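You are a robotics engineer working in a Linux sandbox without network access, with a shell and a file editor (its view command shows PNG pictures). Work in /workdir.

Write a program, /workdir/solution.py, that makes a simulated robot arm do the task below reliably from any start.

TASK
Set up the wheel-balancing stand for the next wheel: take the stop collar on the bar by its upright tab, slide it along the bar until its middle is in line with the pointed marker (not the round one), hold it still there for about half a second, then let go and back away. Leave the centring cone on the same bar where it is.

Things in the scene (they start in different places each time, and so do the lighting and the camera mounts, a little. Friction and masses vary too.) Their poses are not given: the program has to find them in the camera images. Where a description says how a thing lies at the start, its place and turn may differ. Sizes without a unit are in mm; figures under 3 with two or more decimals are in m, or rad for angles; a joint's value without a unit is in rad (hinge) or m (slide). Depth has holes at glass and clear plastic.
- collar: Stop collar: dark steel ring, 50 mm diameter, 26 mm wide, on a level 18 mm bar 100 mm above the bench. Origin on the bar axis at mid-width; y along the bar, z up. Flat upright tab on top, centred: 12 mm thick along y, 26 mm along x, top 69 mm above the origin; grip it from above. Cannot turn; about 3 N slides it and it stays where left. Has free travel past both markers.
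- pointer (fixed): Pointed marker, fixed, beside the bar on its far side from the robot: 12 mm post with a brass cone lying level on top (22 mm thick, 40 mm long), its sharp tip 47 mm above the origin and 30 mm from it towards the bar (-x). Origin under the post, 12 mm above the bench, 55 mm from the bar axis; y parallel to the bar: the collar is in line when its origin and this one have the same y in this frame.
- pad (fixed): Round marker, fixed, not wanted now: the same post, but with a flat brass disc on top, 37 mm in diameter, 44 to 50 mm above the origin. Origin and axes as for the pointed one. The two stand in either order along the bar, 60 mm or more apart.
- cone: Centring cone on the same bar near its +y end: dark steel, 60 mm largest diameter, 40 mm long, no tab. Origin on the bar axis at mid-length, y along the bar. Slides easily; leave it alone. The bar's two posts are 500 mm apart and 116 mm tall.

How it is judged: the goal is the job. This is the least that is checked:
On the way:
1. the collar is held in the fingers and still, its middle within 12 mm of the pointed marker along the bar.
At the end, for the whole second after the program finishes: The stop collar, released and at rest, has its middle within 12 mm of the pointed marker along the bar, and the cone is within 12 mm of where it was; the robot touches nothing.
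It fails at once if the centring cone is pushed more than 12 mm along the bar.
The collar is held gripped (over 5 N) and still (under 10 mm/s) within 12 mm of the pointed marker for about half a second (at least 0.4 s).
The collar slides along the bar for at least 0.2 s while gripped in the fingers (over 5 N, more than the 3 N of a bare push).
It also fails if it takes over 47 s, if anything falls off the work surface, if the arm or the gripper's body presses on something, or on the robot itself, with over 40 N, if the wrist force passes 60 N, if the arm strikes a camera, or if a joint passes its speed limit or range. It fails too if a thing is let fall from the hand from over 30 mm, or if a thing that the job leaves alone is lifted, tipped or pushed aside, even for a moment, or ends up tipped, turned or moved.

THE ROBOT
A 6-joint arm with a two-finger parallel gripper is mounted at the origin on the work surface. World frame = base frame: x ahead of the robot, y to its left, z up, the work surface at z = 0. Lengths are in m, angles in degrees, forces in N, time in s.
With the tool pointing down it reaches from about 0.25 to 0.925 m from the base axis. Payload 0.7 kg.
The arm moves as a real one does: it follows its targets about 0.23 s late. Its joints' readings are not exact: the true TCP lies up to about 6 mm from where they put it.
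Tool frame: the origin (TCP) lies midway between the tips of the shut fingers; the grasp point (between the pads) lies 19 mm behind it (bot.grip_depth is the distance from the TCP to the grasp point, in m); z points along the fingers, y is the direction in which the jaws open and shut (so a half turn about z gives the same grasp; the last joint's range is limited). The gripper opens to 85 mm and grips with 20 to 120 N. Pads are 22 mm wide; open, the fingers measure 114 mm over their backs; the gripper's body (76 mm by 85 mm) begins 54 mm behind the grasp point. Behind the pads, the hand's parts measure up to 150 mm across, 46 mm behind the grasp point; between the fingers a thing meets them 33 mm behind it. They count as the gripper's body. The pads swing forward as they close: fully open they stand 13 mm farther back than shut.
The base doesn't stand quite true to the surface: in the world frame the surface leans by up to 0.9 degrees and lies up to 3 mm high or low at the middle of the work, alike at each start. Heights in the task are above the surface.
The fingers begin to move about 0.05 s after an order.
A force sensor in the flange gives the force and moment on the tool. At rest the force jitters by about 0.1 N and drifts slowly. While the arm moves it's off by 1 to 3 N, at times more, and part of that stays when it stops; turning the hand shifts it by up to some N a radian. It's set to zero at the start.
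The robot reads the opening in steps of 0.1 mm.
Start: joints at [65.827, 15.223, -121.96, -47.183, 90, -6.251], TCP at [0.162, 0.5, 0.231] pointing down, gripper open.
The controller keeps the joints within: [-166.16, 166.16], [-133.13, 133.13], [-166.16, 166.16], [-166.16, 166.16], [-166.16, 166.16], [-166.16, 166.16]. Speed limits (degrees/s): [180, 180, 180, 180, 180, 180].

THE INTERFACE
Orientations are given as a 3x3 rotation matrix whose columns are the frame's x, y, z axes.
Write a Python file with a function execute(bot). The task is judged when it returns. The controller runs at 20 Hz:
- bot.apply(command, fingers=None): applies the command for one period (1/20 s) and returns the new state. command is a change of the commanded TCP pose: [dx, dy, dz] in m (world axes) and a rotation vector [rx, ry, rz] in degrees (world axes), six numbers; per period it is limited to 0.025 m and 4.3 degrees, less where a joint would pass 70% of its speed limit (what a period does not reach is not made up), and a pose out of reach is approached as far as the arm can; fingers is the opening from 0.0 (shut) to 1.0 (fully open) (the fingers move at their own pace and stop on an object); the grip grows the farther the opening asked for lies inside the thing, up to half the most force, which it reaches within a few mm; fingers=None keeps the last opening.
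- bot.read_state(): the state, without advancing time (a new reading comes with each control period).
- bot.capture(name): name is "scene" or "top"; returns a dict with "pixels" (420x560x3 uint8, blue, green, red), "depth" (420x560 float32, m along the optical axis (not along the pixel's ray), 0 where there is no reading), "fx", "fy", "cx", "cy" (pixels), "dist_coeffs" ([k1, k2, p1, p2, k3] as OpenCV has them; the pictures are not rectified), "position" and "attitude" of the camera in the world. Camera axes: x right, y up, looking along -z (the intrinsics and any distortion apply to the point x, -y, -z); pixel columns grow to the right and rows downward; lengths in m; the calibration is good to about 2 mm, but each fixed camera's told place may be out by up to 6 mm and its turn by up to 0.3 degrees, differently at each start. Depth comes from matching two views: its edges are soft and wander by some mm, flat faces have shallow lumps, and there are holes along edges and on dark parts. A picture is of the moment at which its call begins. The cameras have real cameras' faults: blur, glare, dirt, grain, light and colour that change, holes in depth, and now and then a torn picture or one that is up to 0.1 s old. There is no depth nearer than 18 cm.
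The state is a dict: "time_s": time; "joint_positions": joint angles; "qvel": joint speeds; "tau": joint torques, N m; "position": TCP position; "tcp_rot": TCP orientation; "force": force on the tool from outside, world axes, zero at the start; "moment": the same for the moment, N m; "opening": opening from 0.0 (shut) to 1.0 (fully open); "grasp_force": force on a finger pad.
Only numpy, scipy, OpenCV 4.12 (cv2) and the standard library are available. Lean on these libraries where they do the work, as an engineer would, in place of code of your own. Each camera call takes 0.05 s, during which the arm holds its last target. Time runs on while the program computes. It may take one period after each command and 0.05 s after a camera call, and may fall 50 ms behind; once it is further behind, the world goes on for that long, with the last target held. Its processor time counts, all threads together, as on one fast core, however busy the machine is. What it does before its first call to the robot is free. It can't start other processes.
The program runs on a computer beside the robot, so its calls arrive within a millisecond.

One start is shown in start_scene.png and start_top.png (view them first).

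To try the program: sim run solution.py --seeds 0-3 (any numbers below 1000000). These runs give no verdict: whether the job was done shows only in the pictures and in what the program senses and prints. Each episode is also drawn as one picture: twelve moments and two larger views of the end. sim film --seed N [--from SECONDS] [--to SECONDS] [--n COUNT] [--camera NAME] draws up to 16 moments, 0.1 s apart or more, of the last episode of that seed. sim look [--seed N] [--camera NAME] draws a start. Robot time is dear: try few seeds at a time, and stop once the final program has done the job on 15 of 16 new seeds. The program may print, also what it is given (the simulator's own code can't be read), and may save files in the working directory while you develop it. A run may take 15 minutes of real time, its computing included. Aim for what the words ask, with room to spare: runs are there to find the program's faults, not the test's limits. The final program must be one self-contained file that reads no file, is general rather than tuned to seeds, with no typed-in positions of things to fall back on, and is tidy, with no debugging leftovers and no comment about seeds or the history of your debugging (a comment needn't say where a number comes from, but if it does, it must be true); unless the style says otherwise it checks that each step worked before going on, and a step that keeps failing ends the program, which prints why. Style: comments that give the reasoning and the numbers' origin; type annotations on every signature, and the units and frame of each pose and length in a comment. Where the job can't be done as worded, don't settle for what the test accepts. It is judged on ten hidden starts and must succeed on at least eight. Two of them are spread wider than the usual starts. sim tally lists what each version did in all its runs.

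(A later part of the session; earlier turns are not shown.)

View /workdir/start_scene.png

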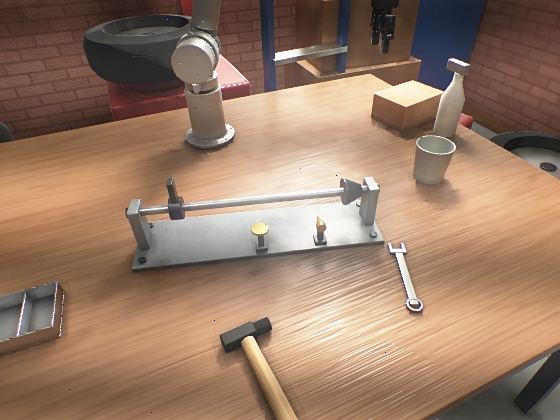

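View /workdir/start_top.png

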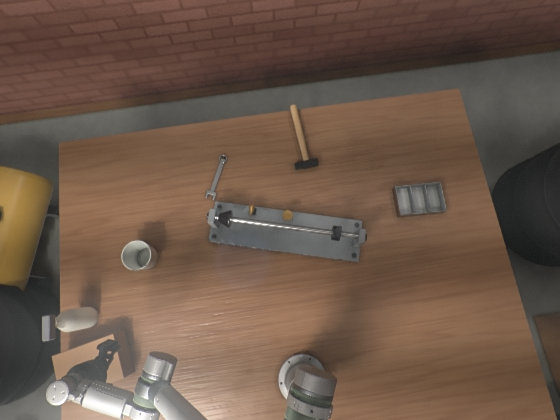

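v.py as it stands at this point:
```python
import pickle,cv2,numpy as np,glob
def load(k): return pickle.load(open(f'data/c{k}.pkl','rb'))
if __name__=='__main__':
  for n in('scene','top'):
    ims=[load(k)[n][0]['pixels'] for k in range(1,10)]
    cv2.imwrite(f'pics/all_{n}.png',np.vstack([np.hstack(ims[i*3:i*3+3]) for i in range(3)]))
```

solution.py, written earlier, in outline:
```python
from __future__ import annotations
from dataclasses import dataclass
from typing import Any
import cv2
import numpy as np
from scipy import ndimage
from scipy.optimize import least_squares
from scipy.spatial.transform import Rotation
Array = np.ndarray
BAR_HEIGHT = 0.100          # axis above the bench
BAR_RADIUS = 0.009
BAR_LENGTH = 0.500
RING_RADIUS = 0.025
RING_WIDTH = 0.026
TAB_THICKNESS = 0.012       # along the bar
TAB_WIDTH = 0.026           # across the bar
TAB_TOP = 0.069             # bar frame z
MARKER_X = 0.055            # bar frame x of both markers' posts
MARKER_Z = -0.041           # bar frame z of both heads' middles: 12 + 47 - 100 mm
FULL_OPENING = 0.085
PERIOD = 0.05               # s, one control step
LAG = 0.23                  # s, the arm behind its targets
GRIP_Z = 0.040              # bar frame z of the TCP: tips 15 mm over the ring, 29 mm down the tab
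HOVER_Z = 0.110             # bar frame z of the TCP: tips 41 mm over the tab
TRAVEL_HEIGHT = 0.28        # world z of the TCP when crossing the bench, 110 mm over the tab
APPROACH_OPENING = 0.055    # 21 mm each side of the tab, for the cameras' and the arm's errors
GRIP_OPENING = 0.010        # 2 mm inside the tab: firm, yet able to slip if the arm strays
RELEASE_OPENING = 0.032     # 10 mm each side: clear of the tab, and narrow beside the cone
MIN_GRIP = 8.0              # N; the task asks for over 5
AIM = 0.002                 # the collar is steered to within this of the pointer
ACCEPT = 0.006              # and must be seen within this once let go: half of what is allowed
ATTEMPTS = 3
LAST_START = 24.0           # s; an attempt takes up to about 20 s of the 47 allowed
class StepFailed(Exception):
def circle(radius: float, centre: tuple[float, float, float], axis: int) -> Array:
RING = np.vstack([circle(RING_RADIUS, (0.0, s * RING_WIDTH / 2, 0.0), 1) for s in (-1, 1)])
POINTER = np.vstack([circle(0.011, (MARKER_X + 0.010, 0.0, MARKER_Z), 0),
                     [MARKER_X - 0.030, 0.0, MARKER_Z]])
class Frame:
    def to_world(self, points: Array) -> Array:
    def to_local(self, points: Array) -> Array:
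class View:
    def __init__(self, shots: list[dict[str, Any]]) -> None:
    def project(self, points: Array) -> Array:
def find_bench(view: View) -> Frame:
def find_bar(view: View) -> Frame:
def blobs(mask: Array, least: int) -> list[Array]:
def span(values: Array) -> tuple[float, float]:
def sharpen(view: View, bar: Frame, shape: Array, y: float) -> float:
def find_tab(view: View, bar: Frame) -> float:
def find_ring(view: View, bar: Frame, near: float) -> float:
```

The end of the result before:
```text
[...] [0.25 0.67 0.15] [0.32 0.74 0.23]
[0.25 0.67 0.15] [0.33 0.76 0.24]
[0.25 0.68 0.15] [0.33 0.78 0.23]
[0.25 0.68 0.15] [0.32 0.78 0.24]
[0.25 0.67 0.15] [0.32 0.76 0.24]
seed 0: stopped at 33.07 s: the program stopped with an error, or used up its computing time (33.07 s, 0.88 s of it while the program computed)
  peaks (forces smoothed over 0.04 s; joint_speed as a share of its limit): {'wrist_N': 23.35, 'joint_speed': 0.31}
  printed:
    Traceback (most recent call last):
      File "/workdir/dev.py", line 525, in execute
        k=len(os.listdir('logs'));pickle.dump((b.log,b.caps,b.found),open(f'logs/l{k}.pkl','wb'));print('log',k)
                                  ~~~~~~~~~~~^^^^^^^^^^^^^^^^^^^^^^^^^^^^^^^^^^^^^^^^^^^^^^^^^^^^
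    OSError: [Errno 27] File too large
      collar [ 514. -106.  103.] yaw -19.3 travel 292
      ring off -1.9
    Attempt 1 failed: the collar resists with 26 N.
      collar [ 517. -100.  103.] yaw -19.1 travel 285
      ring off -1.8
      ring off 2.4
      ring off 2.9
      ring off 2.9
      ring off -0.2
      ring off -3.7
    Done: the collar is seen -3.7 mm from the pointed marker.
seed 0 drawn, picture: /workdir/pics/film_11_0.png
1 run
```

View /workdir/pics/film_11_0.png

```bash
cd /workdir; ls -la logs; cat > pl.py <<'E'
import pickle,sys,numpy as np
np.set_printoptions(precision=1,suppress=True,linewidth=200)
log,found=pickle.load(open(f'logs/l{sys.argv[1]}.pkl','rb'))
o,A,_=found;t0,t1,st=float(sys.argv[2]),float(sys.argv[3]),int(sys.argv[4])
cum=np.cumsum([c[:3] for c,_ in log],0)+log[0][1]['position']
for (c,s),q in list(zip(log,cum))[::st]:
    if t0<=s['time_s']<=t1: print('%.2f'%s['time_s'],'cmd',(q-o)@A*1e3,'pos',(s['position']-o)@A*1e3,'F',s['force']@A,'M',s['moment']@A*10,'g %.1f o %.1f'%(s['grasp_force'],s['opening']*85))
E
python3 - <<'E'
import pickle,io
# recover the truncated log: the state list is pickled first
class U(pickle._Unpickler): pass
u=U(open('/workdir/logs/l0.pkl','rb'))
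try:u.load()
except Exception as e: print(type(e))
log=[m for m in u.memo.values() if isinstance(m,list) and len(m)>100][0]
import sys;sys.path.insert(0,'/workdir')
from v import *; import solution as S
class B:
    def __init__(s,d): s.d=d;s.i=0
    def capture(s,n): s.i+=1;return s.d[n][s.i%6]
f=S.survey(B(load(0)))
pickle.dump((log,(f.collar.origin,f.collar.axes,0)),open('/workdir/logs/l0.pkl','wb'))
E
python3 pl.py 0 5 33 3
```

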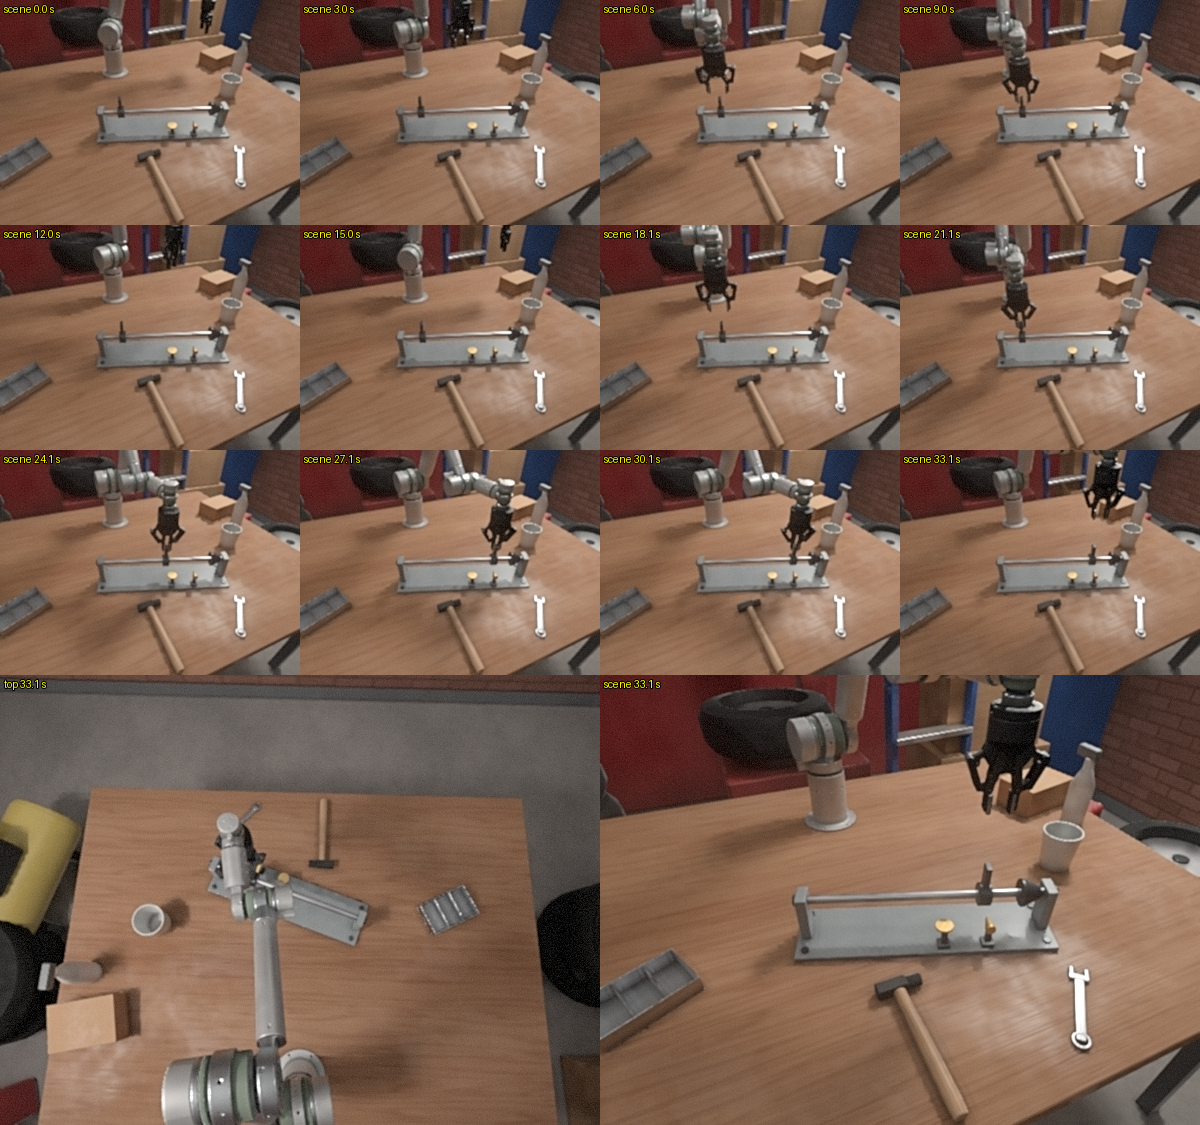

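```text
total 65544
drwxr-xr-x 2 agent agent     4096 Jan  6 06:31 .
drwxr-xr-x 5 agent agent     4096 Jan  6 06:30 ..
-rw-r--r-- 1 agent agent 67108864 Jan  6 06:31 l0.pkl
<class 'EOFError'>
5.12 cmd [ -0.  -0. 110.] pos [  0.4   0.3 111.2] F [ 8.2 -6.5  0.2] M [-2.3 -2.7 -1. ] g 0.0 o 55.0
5.27 cmd [ -0.   -0.  109.2] pos [  0.2   0.3 110.8] F [ 8.5 -6.6  0.4] M [-2.2 -2.7 -0.8] g 0.0 o 55.0
5.42 cmd [ -0.  -0. 105.] pos [  0.2   0.3 110.1] F [ 8.2 -6.4  0.2] M [-2.2 -2.8 -0.9] g 0.0 o 55.0
5.57 cmd [ 0.  -0.  97.6] pos [  0.2   0.2 107.2] F [ 8.3 -6.7  0.5] M [-2.1 -3.  -1. ] g 0.0 o 55.0
5.72 cmd [ 0.  -0.  87.9] pos [  0.1   0.2 101.2] F [ 8.9 -6.5  0.4] M [-2.3 -2.9 -1.1] g 0.0 o 55.0
5.87 cmd [ 0.  -0.  76.9] pos [ 0.1  0.1 92.6] F [ 8.7 -6.4  0.6] M [-2.  -3.  -1.1] g 0.0 o 55.0
6.02 cmd [ 0.  -0.  65.6] pos [ 0.1 -0.  82.2] F [ 8.  -5.9  0.4] M [-1.9 -2.8 -1. ] g 0.0 o 55.0
6.17 cmd [ 0.  -0.  55.3] pos [ 0.1 -0.2 71.2] F [ 8.2 -6.4  0.7] M [-2.  -2.9 -1.1] g 0.0 o 55.0
6.32 cmd [ 0.  -0.  47.1] pos [ 0.1 -0.3 60.6] F [ 8.  -6.5  0.6] M [-2.1 -2.8 -1. ] g 0.0 o 55.0
6.47 cmd [ 0.  -0.  41.8] pos [ 0.1 -0.4 51.6] F [ 7.9 -6.5  0.4] M [-2.  -2.7 -1.1] g 0.0 o 55.0
6.62 cmd [ 0. -0. 40.] pos [ 0.1 -0.5 45.1] F [ 8.1 -6.   0.2] M [-2.3 -2.8 -0.8] g 0.0 o 55.0
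6.77 cmd [ 0. -0. 40.] pos [ 0.1 -0.5 41.8] F [ 8.2 -6.4 -0. ] M [-2.2 -2.8 -0.9] g 0.0 o 55.0
6.92 cmd [ 0. -0. 40.] pos [ 0.2 -0.5 40.9] F [ 7.9 -6.2  0.2] M [-2.  -2.6 -0.9] g 0.0 o 55.0
7.07 cmd [ 0. -0. 40.] pos [ 0.2 -0.5 40.7] F [ 8.  -6.2  0.2] M [-2.1 -2.8 -0.9] g 0.0 o 55.0
7.22 cmd [ 0. -0. 40.] pos [ 0.2 -0.5 40.6] F [ 7.9 -6.2  0.1] M [-2.1 -2.7 -1. ] g 0.0 o 49.1
7.37 cmd [ 0. -0. 40.] pos [ 0.1 -0.1 40.6] F [ 8.  -6.2  0. ] M [-2.1 -2.7 -1. ] g 0.0 o 26.9
7.52 cmd [ 0. -0. 40.] pos [ 0.2  0.5 40.7] F [ 3.3 -7.5  7.4] M [-5.6  7.   3. ] g 49.1 o 11.0
7.98 cmd [-0.   0.  40.1] pos [ 0.2  0.5 40.7] F [ 3.3 -7.4  7.9] M [-5.4  7.3  3. ] g 49.2 o 11.0
8.13 cmd [-0.2  1.2 40.4] pos [ 0.2  0.5 40.7] F [ 3.3 -7.4  7.8] M [-5.3  7.5  2.9] g 49.2 o 11.0
8.28 cmd [-0.4  3.6 40.8] pos [ 0.2  0.8 40.7] F [ 5.4 -9.4  6.8] M [-8.2  3.   2.8] g 49.0 o 11.0
8.43 cmd [-0.4  7.4 41. ] pos [ 0.   2.5 40.7] F [ 13.8 -10.1   2.1] M [ -8.6 -12.8   3.1] g 48.7 o 11.0
8.58 cmd [ 0.1 12.5 40.9] pos [-0.1  5.4 40.8] F [ 26.4  -9.6 -10. ] M [ -8.6 -35.7   3.2] g 47.8 o 11.0
8.73 cmd [ 0.5 14.5 40.8] pos [-0.8  9.9 40.4] F [10.1 -6.9  0.4] M [-2.6 -3.8 -1.2] g 0.0 o 16.9
8.88 cmd [ 0.5 14.5 40.8] pos [-2.  13.6 39.9] F [ 8.2 -6.4 -0.3] M [-2.2 -2.7 -0.8] g 0.0 o 32.0
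9.03 cmd [ 0.5 14.5 40.8] pos [-0.7 14.6 40.7] F [ 8.3 -7.   0.3] M [-2.4 -2.8 -1. ] g 0.0 o 32.0
9.18 cmd [ 0.4 14.6 49. ] pos [-0.1 14.7 41. ] F [ 8.  -6.9  0.1] M [-2.4 -2.7 -0.9] g 0.0 o 32.0
9.33 cmd [ 0.2 14.9 71.6] pos [-0.9 14.7 42.9] F [ 8.6 -6.2 -1.3] M [-2.1 -2.9 -1. ] g 0.0 o 32.0
9.48 cmd [ -0.1  15.2 103.3] pos [-0.4 14.9 60.1] F [ 8.6 -6.4 -0.6] M [-2.3 -2.9 -1. ] g 0.0 o 32.0
9.63 cmd [ -0.5  15.6 136.3] pos [-0.1 15.3 86.9] F [ 9.  -6.4 -0.4] M [-2.2 -2.7 -1. ] g 0.0 o 32.0
9.78 cmd [ -0.7  15.9 162.7] pos [  0.3  15.7 118.4] F [ 8.3 -6.4 -0.3] M [-2.2 -2.8 -0.9] g 0.0 o 32.0
9.93 cmd [ -0.8  16.1 176.1] pos [  0.2  16.  147.3] F [ 7.6 -6.3 -0.4] M [-2.4 -2.7 -1.1] g 0.0 o 32.0
10.08 cmd [ -0.9  16.1 177. ] pos [ -0.   16.3 166.5] F [ 8.4 -5.6  0.2] M [-2.1 -2.8 -1. ] g 0.0 o 32.0
10.23 cmd [ -0.9  16.1 177. ] pos [ -0.6  16.3 173.9] F [ 8.2 -6.5 -0.2] M [-2.3 -2.9 -1.2] g 0.0 o 32.0
10.38 cmd [ -0.9  16.1 177. ] pos [ -0.9  16.3 176. ] F [ 8.3 -6.5 -0.2] M [-2.3 -2.7 -1. ] g 0.0 o 32.0
10.53 cmd [ -2.5  17.5 177. ] pos [ -0.9  16.3 176.8] F [ 8.4 -6.2 -0.4] M [-2.1 -2.7 -1.1] g 0.0 o 32.0
10.68 cmd [-11.3  24.7 176.8] pos [ -1.2  17.5 178.1] F [ 8.9 -6.5 -0.1] M [-2.4 -3.1 -1. ] g 0.0 o 32.0
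10.83 cmd [-27.3  37.9 176.5] pos [ -6.7  22.6 178.9] F [ 8.7 -6.9 -0. ] M [-2.3 -3.  -1. ] g 0.0 o 32.0
10.98 cmd [-50.   56.7 176.1] pos [-20.5  33.3 177.6] F [ 9.2 -6.6 -0.2] M [-2.3 -3.1 -1.1] g 0.0 o 32.0
11.13 cmd [-79.   80.6 175.5] pos [-40.3  49.8 177.1] F [ 8.5 -6.4  0.3] M [-2.1 -3.  -0.9] g 0.0 o 32.0
11.28 cmd [-113.2  108.9  174.8] pos [-66.2  71.6 176.7] F [ 8.2 -5.4  0.1] M [-1.7 -3.  -1. ] g 0.0 o 32.0
11.43 cmd [-151.9  140.8  174.1] pos [-97.5  98.1 176.2] F [ 8.6 -5.  -1.1] M [-1.6 -2.9 -0.8] g 0.0 o 32.0
11.58 cmd [-193.7  175.5  173.3] pos [-133.7  128.5  175.6] F [ 7.3 -3.8 -0.3] M [-1.4 -2.6 -0.7] g 0.0 o 32.0
11.73 cmd [-237.7  211.8  172.4] pos [-173.6  161.8  174.9] F [ 8.5 -3.8  0.4] M [-1.2 -2.4 -0.5] g 0.0 o 32.0
11.88 cmd [-282.5  248.8  171.5] pos [-216.   197.3  174.2] F [ 6.6 -3.5 -0.5] M [-0.6 -2.5 -0.6] g 0.0 o 32.0
12.03 cmd [-326.9  285.5  170.7] pos [-260.   233.7  173.4] F [ 5.8 -2.3 -0.7] M [-0.6 -2.  -0.4] g 0.0 o 32.0
12.18 cmd [-369.7  320.8  169.8] pos [-305.7  268.4  172.4] F [ 5.2 -1.   0.3] M [-0.4 -1.4 -0.3] g 0.0 o 32.0
12.33 cmd [-409.5  353.7  169.1] pos [-349.5  302.4  171.5] F [ 4.2 -0.1  0.8] M [-0.1 -1.5 -0.3] g 0.0 o 32.0
12.48 cmd [-445.3  383.3  168.4] pos [-390.2  335.7  171. ] F [2.6 0.6 0.4] M [ 0.1 -1.3 -0.3] g 0.0 o 32.0
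12.63 cmd [-476.1  408.7  167.8] pos [-427.7  366.3  170.5] F [1.5 0.2 0.7] M [-0.  -0.6 -0.2] g 0.0 o 32.0
12.78 cmd [-501.   429.3  167.3] pos [-460.7  393.8  170.5] F [0.8 0.  0.3] M [ 0.3 -0.5 -0.2] g 0.0 o 32.0
12.93 cmd [-519.4  444.4  166.9] pos [-488.6  416.5  170.2] F [ 0.9  0.  -0.1] M [-0.  -0.2  0.1] g 0.0 o 32.0
13.08 cmd [-530.6  453.7  166.7] pos [-510.3  433.9  169.7] F [0.9 0.5 0.5] M [ 0.1 -0.   0. ] g 0.0 o 32.0
13.23 cmd [-534.3  456.8  166.6] pos [-524.4  447.1  168.8] F [-0.   0.3 -0.3] M [-0.1  0.1 -0. ] g 0.0 o 32.0
13.38 cmd [-534.3  456.8  166.6] pos [-531.4  453.9  167.6] F [-0.1  0.2 -0.4] M [-0.1  0.1 -0. ] g 0.0 o 32.0
13.53 cmd [-534.3  456.8  166.6] pos [-533.4  456.1  167.3] F [-0.4  0.4 -0.2] M [ 0.1 -0.   0.1] g 0.0 o 32.0
13.68 cmd [-534.3  456.8  166.6] pos [-533.9  456.8  167.2] F [ 0.1 -0.1 -0.1] M [-0.  -0.1 -0.2] g 0.0 o 32.0
14.53 cmd [-532.6  455.4  166.7] pos [-534.3  457.1  167.1] F [ 0.1 -0.1  0.2] M [0.2 0.  0. ] g 0.0 o 45.2
14.68 cmd [-523.9  448.   166.8] pos [-534.3  457.1  167.1] F [-0.2 -0.1 -0.2] M [-0.1  0.2  0.2] g 0.0 o 55.0
14.83 cmd [-507.9  434.5  167.2] pos [-529.7  452.3  165.7] F [-1.1  0.3 -0.5] M [ 0.2  0.3 -0. ] g 0.0 o 55.0
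14.98 cmd [-485.1  415.3  167.6] pos [-515.5  440.8  166.4] F [-1.   0.5 -0.6] M [0.4 0.3 0. ] g 0.0 o 55.0
15.13 cmd [-456.1  391.   168.2] pos [-494.5  424.1  167.7] F [-1.   0.4 -0.2] M [ 0.1  0.2 -0.1] g 0.0 o 55.0
15.28 cmd [-421.8  362.1  168.9] pos [-467.9  402.5  168.5] F [ 0.9  0.9 -0.3] M [ 0.1 -0.2 -0.1] g 0.0 o 55.0
15.43 cmd [-383.1  329.5  169.6] pos [-436.   376.1  169.2] F [ 1.8  0.3 -0.4] M [ 0.2 -0.5 -0.1] g 0.0 o 55.0
15.58 cmd [-341.1  294.2  170.4] pos [-399.3  345.8  170.1] F [ 2.7 -0.5 -0.1] M [ 0.2 -0.8 -0.1] g 0.0 o 55.0
15.73 cmd [-297.1  257.2  171.3] pos [-358.6  312.8  171.4] F [4.3 0.4 0.4] M [-0.2 -1.1 -0.4] g 0.0 o 55.0
15.88 cmd [-252.2  219.4  172.2] pos [-315.4  277.4  172.8] F [ 4.9  0.1 -0.2] M [ 0.1 -1.3 -0.2] g 0.0 o 55.0
16.03 cmd [-207.7  182.   173.1] pos [-271.2  240.3  173.7] F [ 5.9 -0.8  0.3] M [-0.3 -1.8 -0.5] g 0.0 o 55.0
16.18 cmd [-164.9  146.   173.9] pos [-229.2  201.4  174. ] F [ 5.8 -2.5  0.4] M [-0.7 -2.1 -0.5] g 0.0 o 55.0
16.33 cmd [-125.   112.4  174.7] pos [-187.1  164.8  175.1] F [ 7.1 -2.3  0.2] M [-0.8 -2.2 -0.6] g 0.0 o 55.0
16.48 cmd [-89.1  82.2 175.4] pos [-146.5  130.2  176. ] F [ 7.3 -3.1 -0.6] M [-1.2 -2.4 -0.8] g 0.0 o 55.0
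16.63 cmd [-58.3  56.3 176. ] pos [-108.9   98.5  177.2] F [ 7.8 -3.4 -0.1] M [-1.3 -2.6 -0.6] g 0.0 o 55.0
16.78 cmd [-33.3  35.3 176.5] pos [-76.2  70.3 177.9] F [ 7.6 -4.7  0.1] M [-1.9 -2.8 -0.9] g 0.0 o 55.0
16.93 cmd [-15.   19.8 176.8] pos [-48.7  46.7 178.4] F [ 8.9 -5.8 -0.3] M [-2.  -2.7 -0.8] g 0.0 o 55.0
17.08 cmd [ -3.8  10.4 177.1] pos [-26.9  28.6 178.7] F [ 8.3 -6.2  1.2] M [-2.2 -2.8 -0.9] g 0.0 o 55.0
17.23 cmd [  0.    7.2 177.1] pos [-11.3  16.3 178.1] F [ 8.7 -6.6  0.2] M [-2.1 -3.  -1. ] g 0.0 o 55.0
17.38 cmd [  0.1   7.1 167.3] pos [ -3.4  10.2 177.4] F [ 8.8 -6.6  0.2] M [-2.4 -3.1 -1. ] g 0.0 o 55.0
17.53 cmd [  0.3   6.8 143.6] pos [  1.    8.4 173.3] F [ 8.5 -6.1  0.2] M [-2.3 -2.9 -0.9] g 0.0 o 55.0
17.68 cmd [  0.6   6.5 119.8] pos [  2.5   7.8 156.1] F [ 7.5 -5.9  0.6] M [-2.1 -2.9 -1. ] g 0.0 o 55.0
17.83 cmd [  0.7   6.4 110. ] pos [  2.7   7.4 133.5] F [ 8.3 -5.9  0. ] M [-2.  -2.8 -1.1] g 0.0 o 55.0
17.98 cmd [  0.7   6.4 110. ] pos [  2.2   7.1 117.9] F [ 7.9 -6.3  0.1] M [-2.1 -2.9 -1.2] g 0.0 o 55.0
18.13 cmd [  0.7   6.4 110. ] pos [  1.6   6.9 112.8] F [ 8.3 -6.1  0.3] M [-2.1 -2.8 -1. ] g 0.0 o 55.0
18.28 cmd [  0.7   6.4 110. ] pos [  1.2   6.8 111.6] F [ 8.7 -6.3  0. ] M [-2.3 -2.8 -0.9] g 0.0 o 55.0
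18.43 cmd [  0.7   6.4 110. ] pos [  1.    6.8 111.1] F [ 8.4 -6.6  0.4] M [-2.1 -2.8 -0.9] g 0.0 o 55.0
18.58 cmd [  0.7   6.4 108. ] pos [  0.8   6.8 110.7] F [ 8.6 -6.6  0.6] M [-2.4 -2.8 -1.1] g 0.0 o 55.0
18.73 cmd [  0.7   6.4 102.4] pos [  0.9   6.8 109.4] F [ 8.2 -6.2  0.5] M [-2.1 -2.9 -0.9] g 0.0 o 55.0
18.88 cmd [ 0.7  6.4 93.6] pos [  0.8   6.7 105.2] F [ 8.9 -6.2  0.6] M [-2.2 -3.  -1. ] g 0.0 o 55.0
19.03 cmd [ 0.7  6.4 82.8] pos [ 0.8  6.6 97.8] F [ 8.4 -6.3  0.5] M [-2.2 -2.9 -0.9] g 0.0 o 55.0
19.18 cmd [ 0.7  6.4 71.1] pos [ 0.8  6.5 87.9] F [ 7.6 -6.5  0.6] M [-2.1 -2.7 -1. ] g 0.0 o 55.0
19.33 cmd [ 0.7  6.4 59.8] pos [ 0.8  6.4 76.7] F [ 7.8 -6.9 -0.3] M [-2.3 -2.7 -0.9] g 0.0 o 55.0
19.48 cmd [ 0.7  6.4 50.2] pos [ 0.8  6.2 65.4] F [ 8.1 -6.3  0.2] M [-2.  -2.9 -0.9] g 0.0 o 55.0
19.63 cmd [ 0.7  6.4 43.5] pos [ 0.8  6.1 55.3] F [ 8.  -5.8  0.5] M [-2.  -2.9 -0.9] g 0.0 o 55.0
19.78 cmd [ 0.7  6.4 40.2] pos [ 0.8  6.  47.4] F [ 8.6 -6.2  0.3] M [-2.  -2.8 -0.9] g 0.0 o 55.0
19.93 cmd [ 0.7  6.4 40. ] pos [ 0.7  6.  42.7] F [ 8.2 -6.2  0.1] M [-2.2 -2.7 -0.9] g 0.0 o 55.0
20.08 cmd [ 0.7  6.4 40. ] pos [ 0.8  6.  41.1] F [ 8.1 -5.9  0.4] M [-2.  -2.9 -1.1] g 0.0 o 55.0
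20.23 cmd [ 0.7  6.4 40. ] pos [ 0.9  5.9 40.8] F [ 8.4 -6.1  0.4] M [-2.  -2.9 -0.9] g 0.0 o 55.0
20.38 cmd [ 0.7  6.4 40. ] pos [ 0.9  5.9 40.7] F [ 8.3 -6.1  0.5] M [-2.  -2.8 -0.9] g 0.0 o 55.0
20.53 cmd [ 0.7  6.4 40. ] pos [ 0.8  6.  40.6] F [ 8.6 -6.   0.4] M [-2.  -2.9 -0.8] g 0.0 o 34.4
20.68 cmd [ 0.7  6.4 40. ] pos [ 0.8  6.9 40.6] F [ 8.3 -1.1  1.1] M [ 4.  -2.7 -0.7] g 2.2 o 11.9
20.83 cmd [ 0.7  6.4 40. ] pos [ 0.8  6.8 40.7] F [ 2.9 -7.5  8.6] M [-5.4  7.5  2. ] g 49.1 o 11.0
21.32 cmd [ 0.5  7.1 40.3] pos [ 0.8  6.8 40.7] F [ 2.9 -7.2  7.9] M [-5.5  7.5  1.9] g 49.1 o 11.0
21.47 cmd [ 0.3  9.2 40.7] pos [ 0.8  6.9 40.7] F [ 3.7 -9.3  7.5] M [-8.2  5.8  1.8] g 48.9 o 11.0
21.62 cmd [ 0.2 12.6 40.9] pos [ 0.7  8.1 40.7] F [11.  -9.3  3.3] M [-8.3 -7.4  1.9] g 48.7 o 11.0
21.77 cmd [ 0.5 17.4 40.9] pos [ 0.5 10.7 40.8] F [24.5 -8.9 -6.7] M [ -8.4 -31.8   2.1] g 47.9 o 11.0
21.92 cmd [ 1.4 23.4 40.4] pos [ 0.5 14.5 40.8] F [24.9 -9.8 -9.8] M [ -8.6 -32.9   2.3] g 47.5 o 11.0
22.07 cmd [ 2.1 30.6 40. ] pos [ 0.7 20.  40.7] F [16.2 -9.8 -0.8] M [ -8.7 -15.7   2.3] g 48.9 o 11.0
22.22 cmd [ 2.3 39.  40. ] pos [ 0.8 26.7 40.7] F [ 8.5 -9.8  6.1] M [-8.8 -2.2  2.2] g 50.0 o 11.0
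22.37 cmd [ 2.2 48.5 40.3] pos [ 0.8 34.8 40.6] F [ 5.2 -8.9  8.3] M [-8.7  2.8  1.8] g 50.4 o 11.0
22.52 cmd [ 2.2 58.9 40.6] pos [ 0.8 43.7 40.6] F [ 6.8 -9.2  6. ] M [-8.9 -0.2  1.7] g 50.3 o 11.0
22.67 cmd [ 2.1 70.2 40.8] pos [ 0.8 53.5 40.6] F [  6.8 -10.2   5. ] M [-8.8 -0.1  2. ] g 50.2 o 11.0
22.82 cmd [ 2.  82.3 41. ] pos [ 0.8 64.6 40.6] F [ 5.5 -9.1  4.2] M [-8.4  1.6  1.9] g 49.9 o 11.0
22.97 cmd [ 1.9 95.  41.1] pos [ 0.8 76.6 40.6] F [  4.2 -10.6   3.6] M [-9.4  3.   1.8] g 49.8 o 11.0
23.12 cmd [  1.8 108.3  41.1] pos [ 0.8 89.1 40.6] F [ 4.5 -9.8  1.7] M [-9.5  2.2  2. ] g 49.5 o 11.0
23.27 cmd [  1.6 121.9  41.1] pos [  0.8 102.1  40.6] F [  4.7 -10.1  -0.9] M [-9.8  1.8  2. ] g 49.1 o 11.0
23.42 cmd [  1.5 135.9  41.1] pos [  0.9 115.6  40.5] F [ 5.8 -9.6 -3.2] M [-9.9  0.1  1.8] g 48.7 o 11.0
23.57 cmd [  1.4 149.9  40.9] pos [  0.9 129.4  40.5] F [  7.5 -10.   -6.4] M [-10.2  -1.8   1.9] g 48.3 o 11.0
23.72 cmd [  1.4 164.   40.6] pos [  0.9 143.4  40.5] F [  6.8 -10.   -7.4] M [-10.2  -2.1   2. ] g 48.1 o 11.0
23.87 cmd [  1.3 177.9  40.2] pos [  0.9 157.5  40.5] F [  6.2 -10.   -7.8] M [-10.5  -0.6   1.8] g 48.1 o 11.0
24.02 cmd [  1.3 191.6  39.9] pos [  0.9 171.6  40.4] F [ 5.  -9.7 -7.4] M [-10.7   1.9   1.6] g 48.2 o 11.0
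24.17 cmd [  1.1 204.9  39.5] pos [  1.  185.6  40.4] F [  3.8 -10.   -5. ] M [-11.1   4.4   1.7] g 48.4 o 11.0
24.32 cmd [  0.9 217.6  39.4] pos [  1.  199.1  40.3] F [  3.7 -10.2  -3.9] M [-11.4   4.7   1.6] g 48.6 o 11.0
24.47 cmd [  0.7 229.7  39.2] pos [  1.  212.2  40.3] F [  4.1 -10.2  -4.1] M [-11.4   3.9   1.7] g 48.6 o 11.0
24.62 cmd [  0.6 241.   39.1] pos [  1.  224.5  40.2] F [ 5.  -9.4 -3.2] M [-11.7   3.7   1.6] g 48.7 o 11.0
24.77 cmd [  0.5 251.4  39. ] pos [  1.  236.1  40.2] F [  4.5 -10.1  -2.5] M [-11.6   3.6   1.8] g 48.9 o 11.0
24.92 cmd [  0.3 260.9  39. ] pos [  1.  246.9  40.2] F [ 5.5 -9.8 -1.6] M [-11.8   2.6   1.8] g 49.0 o 11.0
25.07 cmd [  0.3 269.3  39. ] pos [  1.  256.8  40.1] F [ 6.7 -9.5 -1.2] M [-11.8   0.7   1.8] g 49.1 o 11.0
25.22 cmd [  0.2 276.5  39. ] pos [  1.  265.6  40.1] F [  7.8 -10.   -0.4] M [-11.8  -1.5   1.9] g 49.1 o 11.0
25.37 cmd [  0.2 282.5  39. ] pos [  1.  273.3  40.1] F [ 8.9 -9.8 -0.3] M [-11.7  -3.8   2. ] g 49.1 o 11.0
25.52 cmd [  0.2 287.3  39. ] pos [  1.  279.9  40. ] F [10.2 -9.8 -0.6] M [-11.5  -6.2   1.9] g 49.2 o 11.0
25.67 cmd [  0.2 290.7  39. ] pos [  1.  285.1  40. ] F [11.4 -9.7 -0.2] M [-11.4  -8.7   2.1] g 49.2 o 11.0
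25.82 cmd [  0.3 292.7  39. ] pos [  1.  289.2  40. ] F [12.2 -9.8 -0.1] M [-11.5 -10.6   2.1] g 49.2 o 11.0
25.97 cmd [  0.4 293.4  39. ] pos [  1.  291.9  40. ] F [12.3 -9.8  0.4] M [-11.4 -10.4   1.8] g 49.2 o 11.0
26.12 cmd [  0.5 293.4  39. ] pos [  1.  293.3  40. ] F [12.5 -9.6  0.9] M [-11.2 -10.6   2. ] g 49.2 o 11.0
26.27 cmd [  0.7 293.4  39. ] pos [  1.  293.7  40. ] F [12.1 -9.8  1.3] M [-11.2  -9.9   1.6] g 49.3 o 11.0
26.42 cmd [  0.8 293.4  39. ] pos [  1.  293.8  40. ] F [11.8 -9.8  2.3] M [-11.2  -9.2   1.7] g 49.5 o 11.0
26.90 cmd [  0.8 292.9  39.1] pos [  1. 294.  40.] F [ 10.4 -10.1   5.5] M [-11.2  -7.2   1.7] g 49.9 o 11.0
27.05 cmd [  0.8 291.8  39.2] pos [  1. 294.  40.] F [ 10.3 -10.    5.4] M [-11.3  -7.3   1.6] g 49.9 o 11.0
27.20 cmd [  0.8 291.1  39.4] pos [  1. 294.  40.] F [ 10.4 -10.1   5.4] M [-11.3  -7.3   1.8] g 49.9 o 11.0
27.35 cmd [  0.8 291.   39.6] pos [  1. 294.  40.] F [ 10.6 -10.    5.3] M [-11.4  -7.3   1.4] g 50.0 o 11.0
27.50 cmd [  0.9 291.   39.8] pos [  1. 294.  40.] F [10.5 -9.8  5.4] M [-11.1  -7.3   1.1] g 50.0 o 11.0
27.65 cmd [  0.9 291.   39.9] pos [  1. 294.  40.] F [10.5 -9.9  5.4] M [-11.3  -7.3   1.1] g 50.0 o 11.0
28.12 cmd [  0.9 290.7  40.1] pos [  1. 294.  40.] F [10.2 -9.9  5.5] M [-11.2  -7.1   1.2] g 50.0 o 11.0
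28.27 cmd [  0.9 289.5  40.3] pos [  1. 294.  40.] F [10.3 -9.7  5.2] M [-11.3  -7.3   1.1] g 50.0 o 11.0
28.42 cmd [  0.9 288.4  40.5] pos [  1. 294.  40.] F [10.1 -9.7  5.7] M [-11.2  -7.2   0.5] g 50.0 o 11.0
28.57 cmd [  0.9 288.1  40.7] pos [  1. 294.  40.] F [10.5 -9.9  5.5] M [-11.1  -7.1  -0.2] g 50.0 o 11.0
28.72 cmd [  0.9 288.1  40.8] pos [  1. 294.  40.] F [10.5 -9.6  5.6] M [-11.1  -6.9  -0.6] g 50.0 o 11.0
28.87 cmd [  0.9 288.1  41. ] pos [  1. 294.  40.] F [10.4 -9.4  5.6] M [-11.2  -7.   -0.7] g 50.0 o 11.0
29.34 cmd [  0.9 288.   41.2] pos [  1. 294.  40.] F [10.9 -9.2  5.9] M [-10.4  -8.   -0.7] g 50.0 o 11.0
29.49 cmd [  1.  287.1  41.4] pos [  1. 294.  40.] F [10.8 -9.1  5.9] M [-10.4  -7.9  -0.6] g 50.0 o 11.0
29.64 cmd [  1.1 285.8  41.5] pos [  0.9 293.7  40. ] F [16.6 -3.5 -1.4] M [ -0.5 -18.8  -0.8] g 48.9 o 11.0
29.79 cmd [  1.5 285.2  41.5] pos [  0.9 292.4  40. ] F [15.6 -2.9 -0.8] M [  0.3 -17.8  -0.4] g 49.0 o 11.0
29.94 cmd [  1.8 285.2  41.5] pos [  1.  291.7  40. ] F [14.1 -2.9 -0. ] M [ -0.1 -15.   -0.7] g 49.1 o 11.0
30.09 cmd [  2.  285.2  41.5] pos [  1.  291.6  40. ] F [12.9 -3.   0.7] M [ -0.5 -12.5  -0.8] g 49.2 o 11.0
30.24 cmd [  2.1 285.2  41.5] pos [  1.  291.6  40. ] F [12.4 -3.   1. ] M [ -0.5 -11.7  -0.9] g 49.3 o 11.0
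30.73 cmd [  2.1 285.2  41.5] pos [  1.  287.8  40. ] F [12.7 -3.  -4.3] M [  0.7 -13.7   1. ] g 48.6 o 11.0
30.88 cmd [  2.1 285.2  41.5] pos [  1.  287.6  40. ] F [12.6 -2.9 -4.4] M [  0.9 -13.4   1.1] g 48.5 o 11.0
31.02 cmd [  2.1 285.2  41.5] pos [  1.  287.4  40. ] F [12.6 -3.  -4.6] M [  0.8 -13.3   1.1] g 48.5 o 11.0
31.18 cmd [  2.1 285.2  41.5] pos [  0.6 287.2  39.9] F [ 8.4 -5.7 -0.1] M [-2.  -3.  -0.8] g 0.0 o 16.9
31.32 cmd [  2.1 285.2  41.5] pos [  1.1 286.6  41. ] F [ 8.6 -6.  -0. ] M [-2.1 -2.9 -1.1] g 0.0 o 32.0
31.48 cmd [  2.1 285.2  41.5] pos [  1.5 285.9  41.5] F [ 8.4 -6.   0. ] M [-2.2 -2.9 -1. ] g 0.0 o 32.0
31.62 cmd [  2.  285.3  50.4] pos [  1.7 285.6  41.9] F [ 8.1 -6.   0. ] M [-2.1 -2.9 -1. ] g 0.0 o 32.0
31.77 cmd [  1.8 285.6  74.6] pos [  0.  284.5  45.8] F [ 8.5 -6.  -0.7] M [-2.1 -2.7 -1. ] g 0.0 o 32.0
31.93 cmd [  1.5 286.  107.7] pos [ -0.2 284.7  63.3] F [ 8.  -6.1 -1.3] M [-2.2 -2.8 -0.9] g 0.0 o 32.0
32.08 cmd [  1.1 286.4 140.8] pos [  0.1 285.3  91.6] F [ 8.6 -6.  -0.2] M [-2.3 -3.  -0.9] g 0.0 o 32.0
32.23 cmd [  0.9 286.7 165. ] pos [  0.2 285.9 123.7] F [ 8.2 -6.2 -0.1] M [-2.1 -2.8 -0.9] g 0.0 o 32.0
32.38 cmd [  0.8 286.8 173.9] pos [  0.1 286.4 151.4] F [ 8.6 -6.4  0.5] M [-2.2 -2.9 -0.9] g 0.0 o 32.0
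32.52 cmd [  0.8 286.8 173.9] pos [  0.  286.6 167.4] F [ 8.4 -6.3  0.5] M [-2.3 -2.9 -0.9] g 0.0 o 32.0
32.67 cmd [  0.8 286.8 173.9] pos [  0.3 286.8 172. ] F [ 8.4 -6.6  0.1] M [-2.3 -2.8 -1.1] g 0.0 o 32.0
32.83 cmd [  0.8 286.8 173.9] pos [  0.5 286.9 173.1] F [ 8.2 -6.5  0.3] M [-2.2 -2.8 -1. ] g 0.0 o 32.0
```

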